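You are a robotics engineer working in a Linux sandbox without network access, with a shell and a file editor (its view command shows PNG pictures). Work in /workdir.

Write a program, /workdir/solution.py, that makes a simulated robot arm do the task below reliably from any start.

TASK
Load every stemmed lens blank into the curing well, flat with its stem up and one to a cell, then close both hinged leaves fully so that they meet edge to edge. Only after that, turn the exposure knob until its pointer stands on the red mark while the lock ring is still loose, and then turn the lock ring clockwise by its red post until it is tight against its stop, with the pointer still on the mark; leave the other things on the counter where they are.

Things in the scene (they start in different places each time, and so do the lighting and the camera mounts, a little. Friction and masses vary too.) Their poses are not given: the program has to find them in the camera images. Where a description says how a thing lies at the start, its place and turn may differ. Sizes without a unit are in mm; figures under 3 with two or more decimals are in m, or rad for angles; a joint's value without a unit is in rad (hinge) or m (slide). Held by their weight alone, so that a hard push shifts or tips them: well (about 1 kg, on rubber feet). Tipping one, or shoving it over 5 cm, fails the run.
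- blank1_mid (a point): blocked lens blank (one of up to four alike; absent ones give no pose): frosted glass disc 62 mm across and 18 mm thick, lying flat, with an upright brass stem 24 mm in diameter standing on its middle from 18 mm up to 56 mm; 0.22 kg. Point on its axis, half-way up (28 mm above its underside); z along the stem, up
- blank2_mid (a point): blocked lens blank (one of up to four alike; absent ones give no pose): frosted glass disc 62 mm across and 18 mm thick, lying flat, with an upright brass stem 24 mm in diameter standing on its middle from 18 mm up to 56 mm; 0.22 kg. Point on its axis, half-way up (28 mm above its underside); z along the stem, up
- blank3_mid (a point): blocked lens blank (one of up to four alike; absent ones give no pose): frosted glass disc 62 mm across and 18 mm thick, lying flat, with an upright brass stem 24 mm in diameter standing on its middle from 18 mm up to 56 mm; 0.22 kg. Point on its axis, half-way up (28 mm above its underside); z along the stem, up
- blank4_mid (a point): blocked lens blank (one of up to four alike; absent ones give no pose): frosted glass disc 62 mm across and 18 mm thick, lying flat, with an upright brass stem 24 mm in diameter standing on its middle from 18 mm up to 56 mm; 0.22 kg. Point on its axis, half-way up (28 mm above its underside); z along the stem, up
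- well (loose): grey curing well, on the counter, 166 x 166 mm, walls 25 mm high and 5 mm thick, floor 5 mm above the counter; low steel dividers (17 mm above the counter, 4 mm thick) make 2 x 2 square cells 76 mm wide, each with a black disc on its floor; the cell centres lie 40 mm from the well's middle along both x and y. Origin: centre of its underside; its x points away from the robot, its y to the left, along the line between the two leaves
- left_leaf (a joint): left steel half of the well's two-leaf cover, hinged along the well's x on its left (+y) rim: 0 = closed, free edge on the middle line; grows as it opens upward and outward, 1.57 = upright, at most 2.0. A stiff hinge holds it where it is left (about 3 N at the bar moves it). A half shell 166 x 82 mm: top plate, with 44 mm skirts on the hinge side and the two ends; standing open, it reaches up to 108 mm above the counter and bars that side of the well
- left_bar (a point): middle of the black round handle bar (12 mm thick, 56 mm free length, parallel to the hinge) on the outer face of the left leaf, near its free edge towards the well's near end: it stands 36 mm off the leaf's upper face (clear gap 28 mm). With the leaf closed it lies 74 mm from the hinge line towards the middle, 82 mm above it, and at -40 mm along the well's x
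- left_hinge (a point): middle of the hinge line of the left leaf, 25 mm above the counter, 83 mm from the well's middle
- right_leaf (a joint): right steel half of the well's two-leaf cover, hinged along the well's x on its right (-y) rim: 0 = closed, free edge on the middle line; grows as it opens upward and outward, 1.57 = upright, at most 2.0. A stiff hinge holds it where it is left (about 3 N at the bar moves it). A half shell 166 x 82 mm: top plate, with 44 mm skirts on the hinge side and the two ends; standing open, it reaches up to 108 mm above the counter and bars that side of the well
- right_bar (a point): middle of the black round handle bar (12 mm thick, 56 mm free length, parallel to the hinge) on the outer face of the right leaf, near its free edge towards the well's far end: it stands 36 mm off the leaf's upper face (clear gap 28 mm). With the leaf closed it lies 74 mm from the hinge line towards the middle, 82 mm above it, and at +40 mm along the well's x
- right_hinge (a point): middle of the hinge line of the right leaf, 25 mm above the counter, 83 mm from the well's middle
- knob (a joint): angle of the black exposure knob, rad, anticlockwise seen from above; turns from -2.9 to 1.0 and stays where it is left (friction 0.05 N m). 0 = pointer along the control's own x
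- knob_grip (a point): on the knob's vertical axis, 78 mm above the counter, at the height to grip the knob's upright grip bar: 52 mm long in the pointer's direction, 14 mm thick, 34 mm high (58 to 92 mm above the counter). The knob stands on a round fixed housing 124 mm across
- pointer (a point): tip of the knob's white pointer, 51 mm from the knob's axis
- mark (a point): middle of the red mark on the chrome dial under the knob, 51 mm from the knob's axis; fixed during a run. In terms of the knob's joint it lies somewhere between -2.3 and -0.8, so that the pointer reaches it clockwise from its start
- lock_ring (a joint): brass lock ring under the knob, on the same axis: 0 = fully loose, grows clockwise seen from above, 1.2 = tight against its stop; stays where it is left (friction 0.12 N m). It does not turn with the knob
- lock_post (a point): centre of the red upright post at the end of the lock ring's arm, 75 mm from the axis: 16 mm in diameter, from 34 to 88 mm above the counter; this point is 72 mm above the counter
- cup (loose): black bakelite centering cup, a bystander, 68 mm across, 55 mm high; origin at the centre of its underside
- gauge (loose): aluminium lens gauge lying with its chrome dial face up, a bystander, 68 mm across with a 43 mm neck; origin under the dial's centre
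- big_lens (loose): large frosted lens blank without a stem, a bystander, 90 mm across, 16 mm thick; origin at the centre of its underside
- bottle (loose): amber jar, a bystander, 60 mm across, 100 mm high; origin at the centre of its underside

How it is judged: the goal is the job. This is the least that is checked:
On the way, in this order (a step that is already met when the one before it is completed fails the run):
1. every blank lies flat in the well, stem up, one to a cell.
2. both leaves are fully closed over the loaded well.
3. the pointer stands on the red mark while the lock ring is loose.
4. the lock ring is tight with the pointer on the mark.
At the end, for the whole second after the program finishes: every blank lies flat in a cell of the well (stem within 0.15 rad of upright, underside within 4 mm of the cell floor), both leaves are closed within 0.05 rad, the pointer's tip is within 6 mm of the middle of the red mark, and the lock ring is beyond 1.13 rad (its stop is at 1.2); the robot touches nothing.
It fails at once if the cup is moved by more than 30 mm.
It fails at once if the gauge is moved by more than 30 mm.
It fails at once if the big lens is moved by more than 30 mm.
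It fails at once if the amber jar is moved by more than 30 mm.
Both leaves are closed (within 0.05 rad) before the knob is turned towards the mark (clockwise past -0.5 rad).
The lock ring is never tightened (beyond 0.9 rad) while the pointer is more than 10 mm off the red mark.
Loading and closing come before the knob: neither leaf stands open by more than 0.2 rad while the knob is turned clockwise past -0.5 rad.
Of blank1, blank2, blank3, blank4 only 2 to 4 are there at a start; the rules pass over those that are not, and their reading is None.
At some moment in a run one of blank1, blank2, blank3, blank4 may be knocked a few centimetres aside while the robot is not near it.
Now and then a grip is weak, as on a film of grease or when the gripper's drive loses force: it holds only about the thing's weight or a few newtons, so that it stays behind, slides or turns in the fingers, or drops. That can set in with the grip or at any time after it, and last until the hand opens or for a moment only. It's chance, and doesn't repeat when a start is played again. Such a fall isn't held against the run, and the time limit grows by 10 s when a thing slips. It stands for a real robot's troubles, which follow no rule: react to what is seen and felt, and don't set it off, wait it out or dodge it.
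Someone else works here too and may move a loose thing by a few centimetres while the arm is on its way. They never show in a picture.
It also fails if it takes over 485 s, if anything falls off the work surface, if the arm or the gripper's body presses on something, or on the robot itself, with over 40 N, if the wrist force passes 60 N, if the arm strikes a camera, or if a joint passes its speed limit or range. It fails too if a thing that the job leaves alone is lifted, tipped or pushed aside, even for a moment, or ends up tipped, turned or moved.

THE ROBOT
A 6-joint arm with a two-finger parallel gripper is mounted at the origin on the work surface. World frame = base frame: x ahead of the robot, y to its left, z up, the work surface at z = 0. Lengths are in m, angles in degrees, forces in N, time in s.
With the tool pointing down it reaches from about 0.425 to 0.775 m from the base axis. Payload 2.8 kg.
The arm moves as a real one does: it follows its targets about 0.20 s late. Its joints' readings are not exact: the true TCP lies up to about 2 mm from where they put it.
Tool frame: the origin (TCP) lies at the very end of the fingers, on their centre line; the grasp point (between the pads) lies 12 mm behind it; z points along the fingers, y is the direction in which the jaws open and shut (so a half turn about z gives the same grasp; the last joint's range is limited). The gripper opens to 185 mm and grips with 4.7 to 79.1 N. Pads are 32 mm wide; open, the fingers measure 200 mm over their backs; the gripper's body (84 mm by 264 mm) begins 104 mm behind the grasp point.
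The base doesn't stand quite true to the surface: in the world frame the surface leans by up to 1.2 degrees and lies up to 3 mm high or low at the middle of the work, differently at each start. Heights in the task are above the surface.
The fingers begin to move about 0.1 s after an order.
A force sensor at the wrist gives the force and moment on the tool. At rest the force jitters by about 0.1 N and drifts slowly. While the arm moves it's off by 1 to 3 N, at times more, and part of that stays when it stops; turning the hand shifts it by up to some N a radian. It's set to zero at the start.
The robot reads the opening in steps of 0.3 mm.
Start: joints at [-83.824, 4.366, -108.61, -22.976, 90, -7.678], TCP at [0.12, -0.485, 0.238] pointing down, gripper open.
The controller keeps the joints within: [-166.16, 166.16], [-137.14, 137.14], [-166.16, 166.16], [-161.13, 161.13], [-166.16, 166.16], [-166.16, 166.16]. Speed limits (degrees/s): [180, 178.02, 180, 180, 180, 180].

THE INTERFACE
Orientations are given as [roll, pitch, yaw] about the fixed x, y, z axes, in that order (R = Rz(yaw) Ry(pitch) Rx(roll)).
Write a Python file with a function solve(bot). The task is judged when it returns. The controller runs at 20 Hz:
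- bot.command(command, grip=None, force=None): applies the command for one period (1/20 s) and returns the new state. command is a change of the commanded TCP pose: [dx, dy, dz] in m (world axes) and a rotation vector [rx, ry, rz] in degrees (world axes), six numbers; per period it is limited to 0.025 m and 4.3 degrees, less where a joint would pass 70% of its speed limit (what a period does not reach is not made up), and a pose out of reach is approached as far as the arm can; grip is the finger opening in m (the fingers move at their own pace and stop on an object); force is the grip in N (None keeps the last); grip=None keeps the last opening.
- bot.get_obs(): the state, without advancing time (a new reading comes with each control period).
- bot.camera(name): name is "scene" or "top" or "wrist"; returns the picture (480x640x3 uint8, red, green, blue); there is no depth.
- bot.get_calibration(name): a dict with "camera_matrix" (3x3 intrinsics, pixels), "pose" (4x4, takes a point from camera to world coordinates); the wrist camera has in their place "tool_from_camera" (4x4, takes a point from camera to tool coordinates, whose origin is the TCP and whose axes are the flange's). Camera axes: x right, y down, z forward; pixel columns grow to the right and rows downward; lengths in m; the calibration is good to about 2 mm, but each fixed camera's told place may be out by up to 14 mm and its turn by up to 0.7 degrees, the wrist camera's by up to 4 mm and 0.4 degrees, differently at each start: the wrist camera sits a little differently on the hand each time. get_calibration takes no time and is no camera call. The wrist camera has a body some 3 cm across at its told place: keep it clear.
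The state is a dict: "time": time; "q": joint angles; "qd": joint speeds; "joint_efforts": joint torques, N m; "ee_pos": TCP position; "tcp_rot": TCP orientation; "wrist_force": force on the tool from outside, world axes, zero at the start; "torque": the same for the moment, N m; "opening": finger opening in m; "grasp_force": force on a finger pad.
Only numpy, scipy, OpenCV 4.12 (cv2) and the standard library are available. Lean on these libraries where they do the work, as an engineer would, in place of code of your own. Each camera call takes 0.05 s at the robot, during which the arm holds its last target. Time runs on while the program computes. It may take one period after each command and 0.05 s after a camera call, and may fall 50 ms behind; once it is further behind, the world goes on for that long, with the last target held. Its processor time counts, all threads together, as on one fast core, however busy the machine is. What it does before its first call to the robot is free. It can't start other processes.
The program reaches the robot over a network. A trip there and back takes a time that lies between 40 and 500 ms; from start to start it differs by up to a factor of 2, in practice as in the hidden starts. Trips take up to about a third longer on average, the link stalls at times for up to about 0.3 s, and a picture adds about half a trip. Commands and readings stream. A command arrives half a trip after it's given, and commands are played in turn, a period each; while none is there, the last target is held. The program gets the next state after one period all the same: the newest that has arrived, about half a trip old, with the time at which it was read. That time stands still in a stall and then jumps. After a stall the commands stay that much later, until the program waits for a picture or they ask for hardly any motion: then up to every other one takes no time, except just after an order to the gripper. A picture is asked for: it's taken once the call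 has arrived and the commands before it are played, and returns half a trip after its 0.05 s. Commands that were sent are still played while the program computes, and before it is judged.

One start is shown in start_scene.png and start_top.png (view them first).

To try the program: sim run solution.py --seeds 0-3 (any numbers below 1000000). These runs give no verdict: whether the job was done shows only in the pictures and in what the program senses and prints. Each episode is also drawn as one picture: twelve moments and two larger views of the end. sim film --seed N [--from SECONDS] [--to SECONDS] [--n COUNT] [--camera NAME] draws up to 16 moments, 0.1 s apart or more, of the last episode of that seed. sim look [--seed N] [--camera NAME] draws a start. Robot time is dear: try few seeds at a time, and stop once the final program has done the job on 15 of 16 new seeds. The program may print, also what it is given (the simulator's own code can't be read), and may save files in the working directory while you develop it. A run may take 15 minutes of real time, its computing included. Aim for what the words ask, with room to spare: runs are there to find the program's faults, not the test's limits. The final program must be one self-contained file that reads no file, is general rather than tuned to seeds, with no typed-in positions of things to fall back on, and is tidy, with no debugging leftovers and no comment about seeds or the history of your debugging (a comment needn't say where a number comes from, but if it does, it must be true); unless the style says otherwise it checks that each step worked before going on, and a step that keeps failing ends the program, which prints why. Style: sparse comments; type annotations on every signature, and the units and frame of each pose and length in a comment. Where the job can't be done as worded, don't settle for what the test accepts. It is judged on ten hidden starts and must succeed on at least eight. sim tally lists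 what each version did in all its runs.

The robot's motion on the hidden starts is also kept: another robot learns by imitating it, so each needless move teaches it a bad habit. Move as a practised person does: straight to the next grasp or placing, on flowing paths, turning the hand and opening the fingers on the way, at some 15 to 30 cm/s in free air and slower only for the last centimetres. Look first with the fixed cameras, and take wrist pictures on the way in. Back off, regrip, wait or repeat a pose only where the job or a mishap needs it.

View /workdir/start_scene.png

View /workdir/start_top.png

```bash
cd /workdir; ls -la; sim --help; sim run --help; sim film --help; sim look --help; nproc; python3 -V
```

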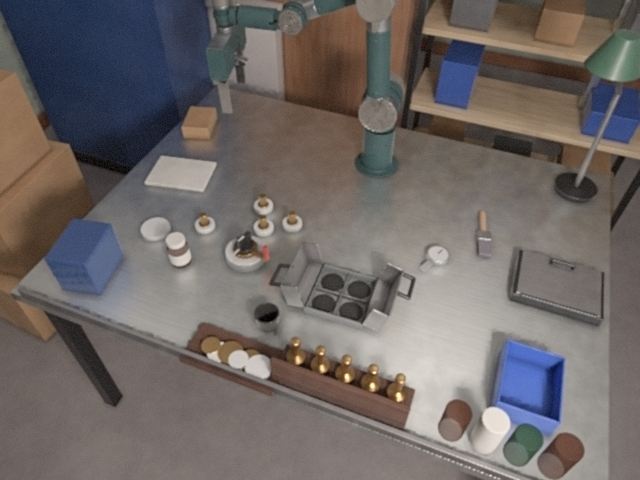

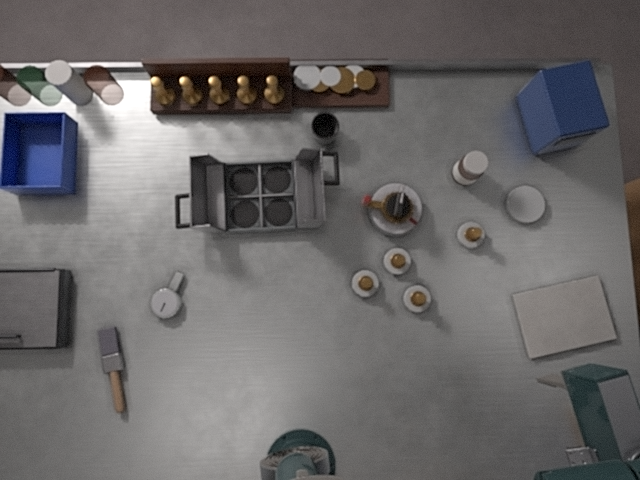

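```text
total 836
drwxr-xr-x  3 agent agent   4096 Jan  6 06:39 .
drwxr-xr-x 23 root  root    4096 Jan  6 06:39 ..
drwxr-xr-x  2 agent agent   4096 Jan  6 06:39 pics
-rw-r--r--  1 agent agent 429232 Jan  1  1970 start_scene.png
-rw-r--r--  1 agent agent 413308 Jan  1  1970 start_top.png
usage: sim [-h] {run,look,film,tally} ...

positional arguments:
  {run,look,film,tally}

options:
  -h, --help            show this help message and exit
usage: sim run [-h] [--seeds SEEDS] [--film] program

positional arguments:
  program

options:
  -h, --help     show this help message and exit
  --seeds SEEDS
  --film
usage: sim film [-h] [--seed SEED] [--from START] [--to STOP] [--n N]
                [--camera CAMERA]

options:
  -h, --help       show this help message and exit
  --seed SEED
  --from START
  --to STOP
  --n N
  --camera CAMERA
usage: sim look [-h] [--seed SEED] [--camera CAMERA]

options:
  -h, --help       show this help message and exit
  --seed SEED
  --camera CAMERA
4
Python 3.13.15
```

```bash
cd /workdir; for s in 0 1 2 3 4 5; do sim look --seed $s --camera top; done; sim look --seed 0 --camera wrist; sim look --seed 1; ls -la pics; sim tally
```

```text
picture: /workdir/pics/look_1.png
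picture: /workdir/pics/look_2.png
picture: /workdir/pics/look_3.png
picture: /workdir/pics/look_4.png
picture: /workdir/pics/look_5.png
picture: /workdir/pics/look_6.png
picture: /workdir/pics/look_7.png
picture: /workdir/pics/look_8.png
total 3208
drwxr-xr-x 2 agent agent   4096 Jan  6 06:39 .
drwxr-xr-x 3 agent agent   4096 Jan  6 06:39 ..
-rw-r--r-- 1 agent agent 412342 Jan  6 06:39 look_1.png
-rw-r--r-- 1 agent agent 409050 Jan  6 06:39 look_2.png
-rw-r--r-- 1 agent agent 413096 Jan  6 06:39 look_3.png
-rw-r--r-- 1 agent agent 409308 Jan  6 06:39 look_4.png
-rw-r--r-- 1 agent agent 409096 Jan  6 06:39 look_5.png
-rw-r--r-- 1 agent agent 412035 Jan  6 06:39 look_6.png
-rw-r--r-- 1 agent agent 377263 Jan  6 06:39 look_7.png
-rw-r--r-- 1 agent agent 425603 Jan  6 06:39 look_8.png
no runs yet
```

```bash
cd /workdir; python3 -c "
import cv2,numpy as np
im=[cv2.imread(f'pics/look_{i}.png') for i in range(1,9)]
cv2.imwrite('m.png',np.vstack([np.hstack(im[0:3]),np.hstack(im[3:6])]))
cv2.imwrite('m2.png',np.hstack(im[6:8]))
a=cv2.imread('start_top.png');cv2.imwrite('z.png',cv2.resize(a[110:330,160:520],None,fx=4,fy=4,interpolation=cv2.INTER_CUBIC))
"
```

View /workdir/m.png

View /workdir/m2.png

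View /workdir/z.png

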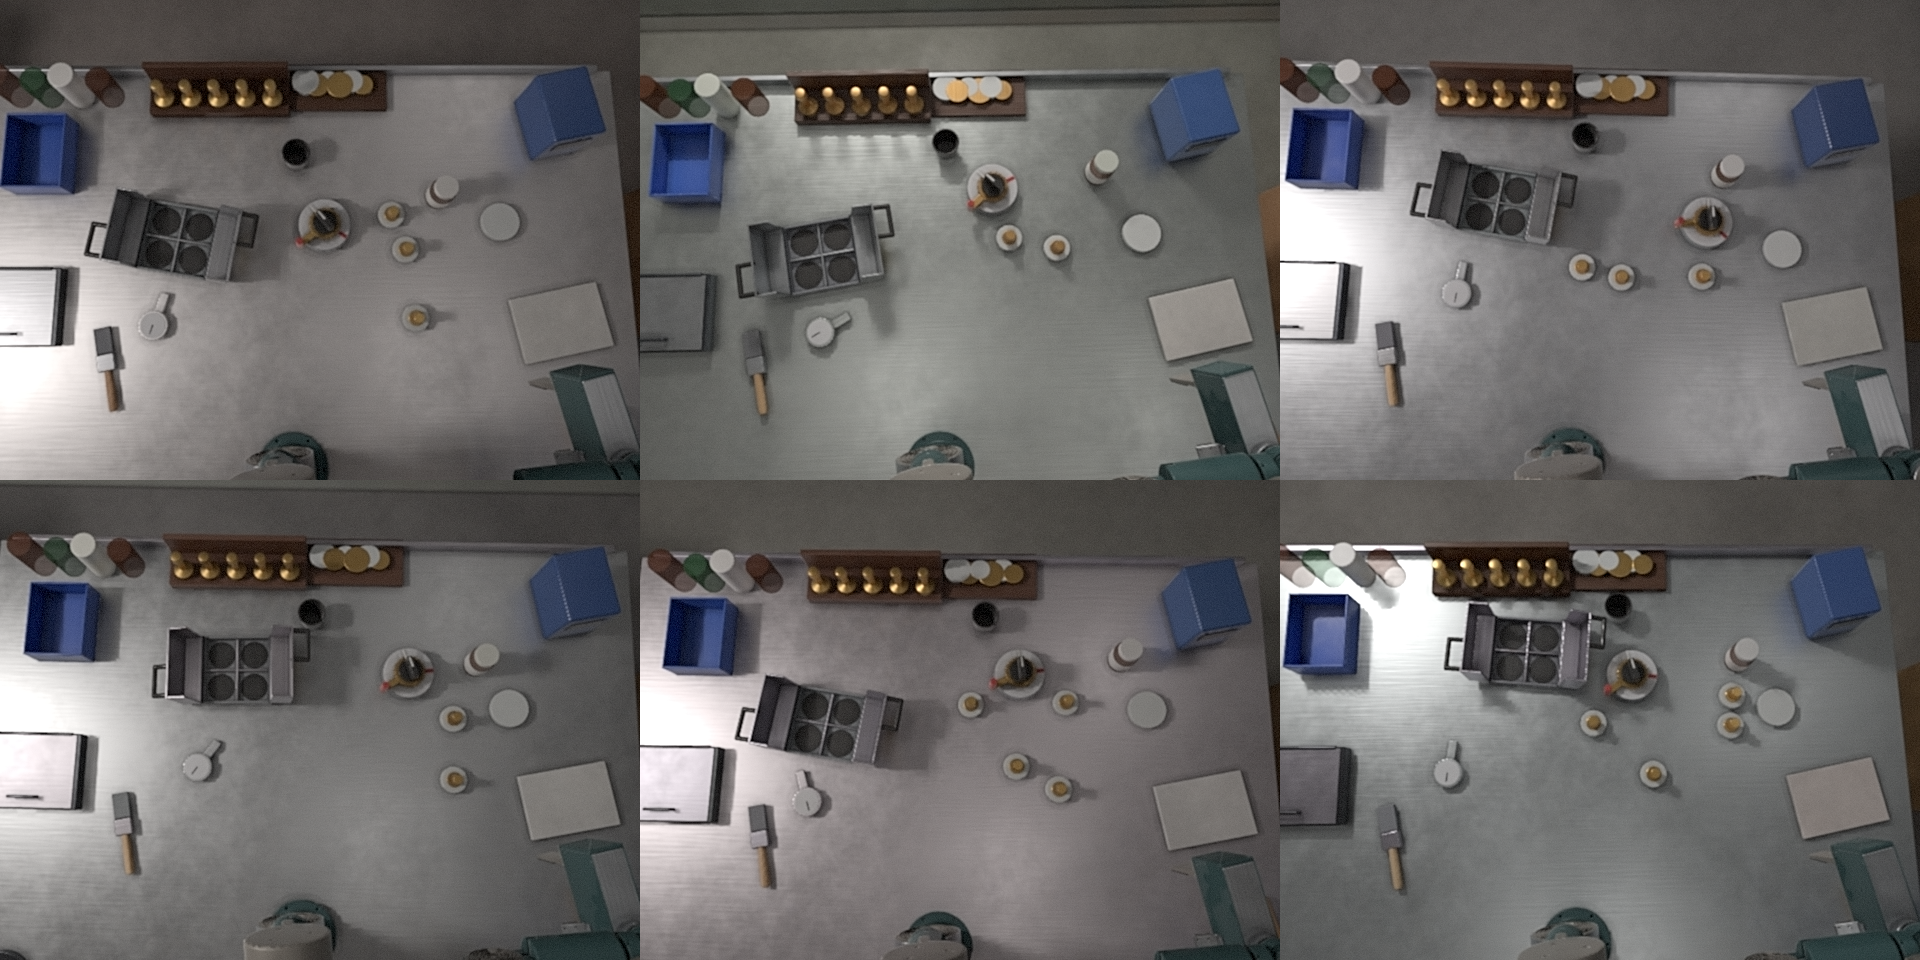

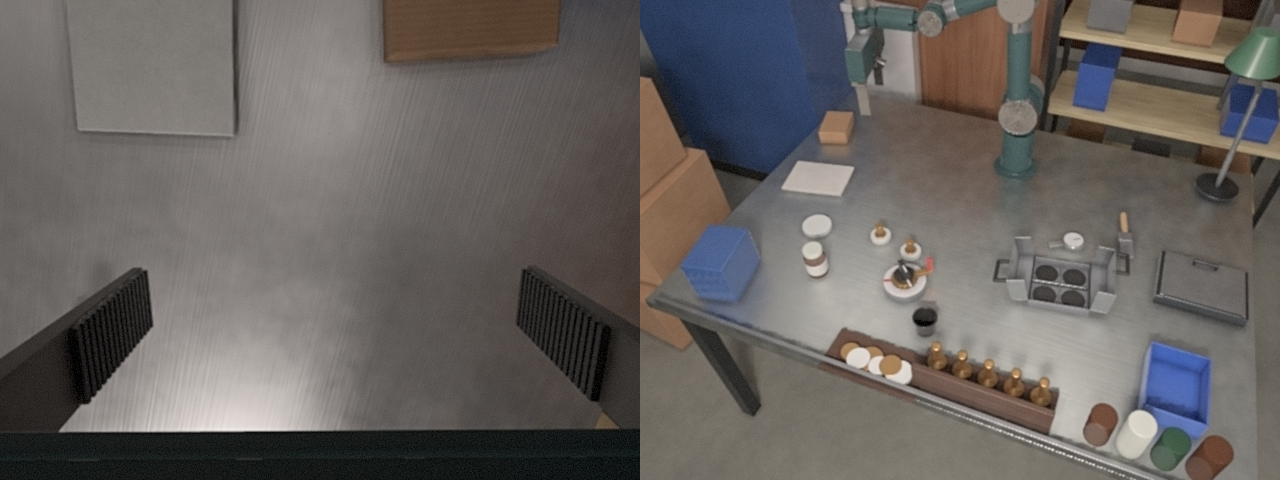

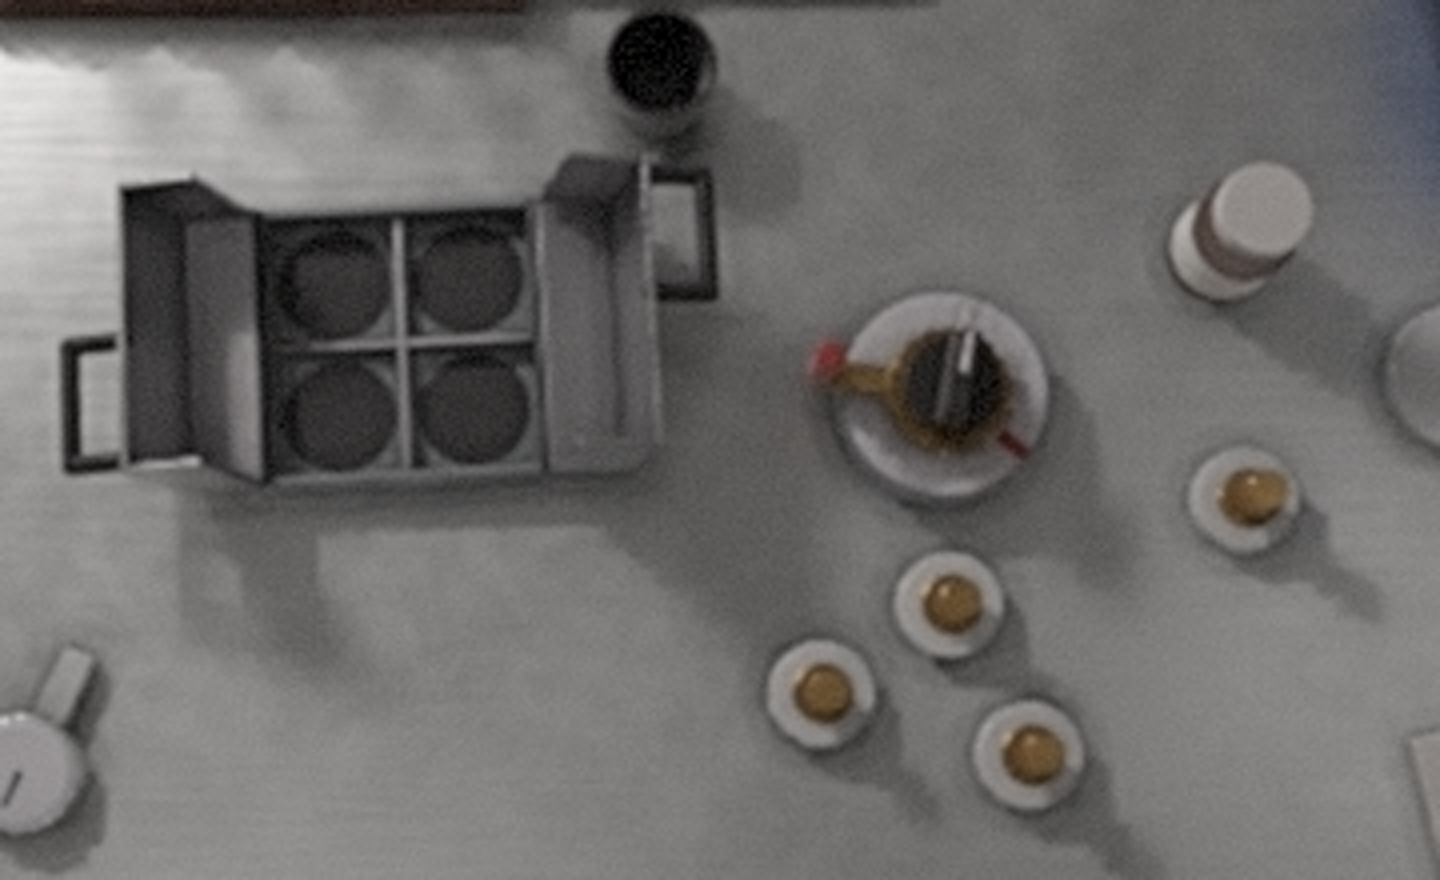

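```bash
cd /workdir; mkdir -p data; cat > probe0.py <<'E'
import numpy as np, pickle, time
def solve(bot):
    np.set_printoptions(precision=4,suppress=True)
    o=bot.get_obs(); print(o)
    d={}
    for n in ('top','scene','wrist'):
        c=bot.get_calibration(n); print(n,c)
        d[n]=(bot.camera(n),c); print(bot.get_obs()['time'])
    for i in range(3): print(bot.command([0]*6,grip=0.06)['time'])
    for i in range(20):
        o=bot.command([0]*6,grip=0.06); print(round(o['time'],2),round(o['opening'],4),end='; ')
    pickle.dump(d,open('data/p0.pkl','wb'))
E
sim run probe0.py --seeds 0
```

```text
seed 0: ran (4.68 s)
  peaks (forces smoothed over 0.04 s; joint_speed as a share of its limit): {'wrist_N': 0.03, 'joint_speed': 0.0}
  printed:
    {'time': 0.0, 'q': array([ -83.8247,    4.3966, -108.6571,  -22.9455,   90.0003,   -7.6805]), 'qd': array([ 0.089 , -0.0504, -0.1792, -0.0336, -0.1416,  0.001 ]), 'joint_efforts': array([ -0.0457, -20.1975,  18.1615,  -5.4484,  -0.0097,   0.014 ]), 'ee_pos': array([ 0.1197, -0.485 ,  0.2377]), 'tcp_rot': array([-179.9853,    0.1072,  -76.1441]), 'wrist_force': array([0., 0., 0.]), 'torque': array([-0.0001, -0.0008,  0.0005]), 'grasp_force': 0.0, 'opening': 0.184704}
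    top {'camera_matrix': array([[513.3916,   0.    , 318.0259],
           [  0.    , 513.3916, 242.1296],
           [  0.    ,   0.    ,   1.    ]]), 'pose': array([[-0.013 , -0.9878,  0.155 ,  0.3293],
           [-0.9999,  0.0144,  0.0077, -0.0683],
           [-0.0099, -0.1548, -0.9879,  1.2168],
           [ 0.    ,  0.    ,  0.    ,  1.    ]])}
    0.45
    scene {'camera_matrix': array([[510.23  ,   0.    , 318.2559],
           [  0.    , 510.23  , 240.6838],
           [  0.    ,   0.    ,   1.    ]]), 'pose': array([[-0.3769,  0.6747, -0.6346,  1.4408],
           [ 0.926 ,  0.292 , -0.2395,  0.3246],
           [ 0.0237, -0.6779, -0.7348,  1.1977],
           [ 0.    ,  0.    ,  0.    ,  1.    ]])}
    1.1167
    wrist {'camera_matrix': array([[442.2685,   0.    , 324.0061],
           [  0.    , 442.2685, 237.0196],
           [  0.    ,   0.    ,   1.    ]]), 'tool_from_camera': array([[ 0.0007, -0.9678, -0.2517,  0.0814],
           [ 1.    ,  0.0004,  0.0011, -0.004 ],
           [-0.001 , -0.2517,  0.9678, -0.2086],
           [ 0.    ,  0.    ,  0.    ,  1.    ]])}
    1.7917
    1.8417
    1.8833
    1.9333
    1.99 0.1847; 2.02 0.1847; 2.09 0.1847; 2.14 0.1847; 2.19 0.1847; 2.23 0.1847; 2.29 0.1847; 2.33 0.1838; 2.39 0.1757; 2.43 0.1688; 2.49 0.1582; 2.54 0.1488; 2.58 0.1426; 2.63 0.1317; 2.69 0.1207; 2.73 0.1129; 2.78 0.1036; 2.83 0.0955; 2.88 0.0846; 2.93 0.0752; 
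seed 0 drawn, picture: /workdir/pics/film_1_0.png
1 run
```

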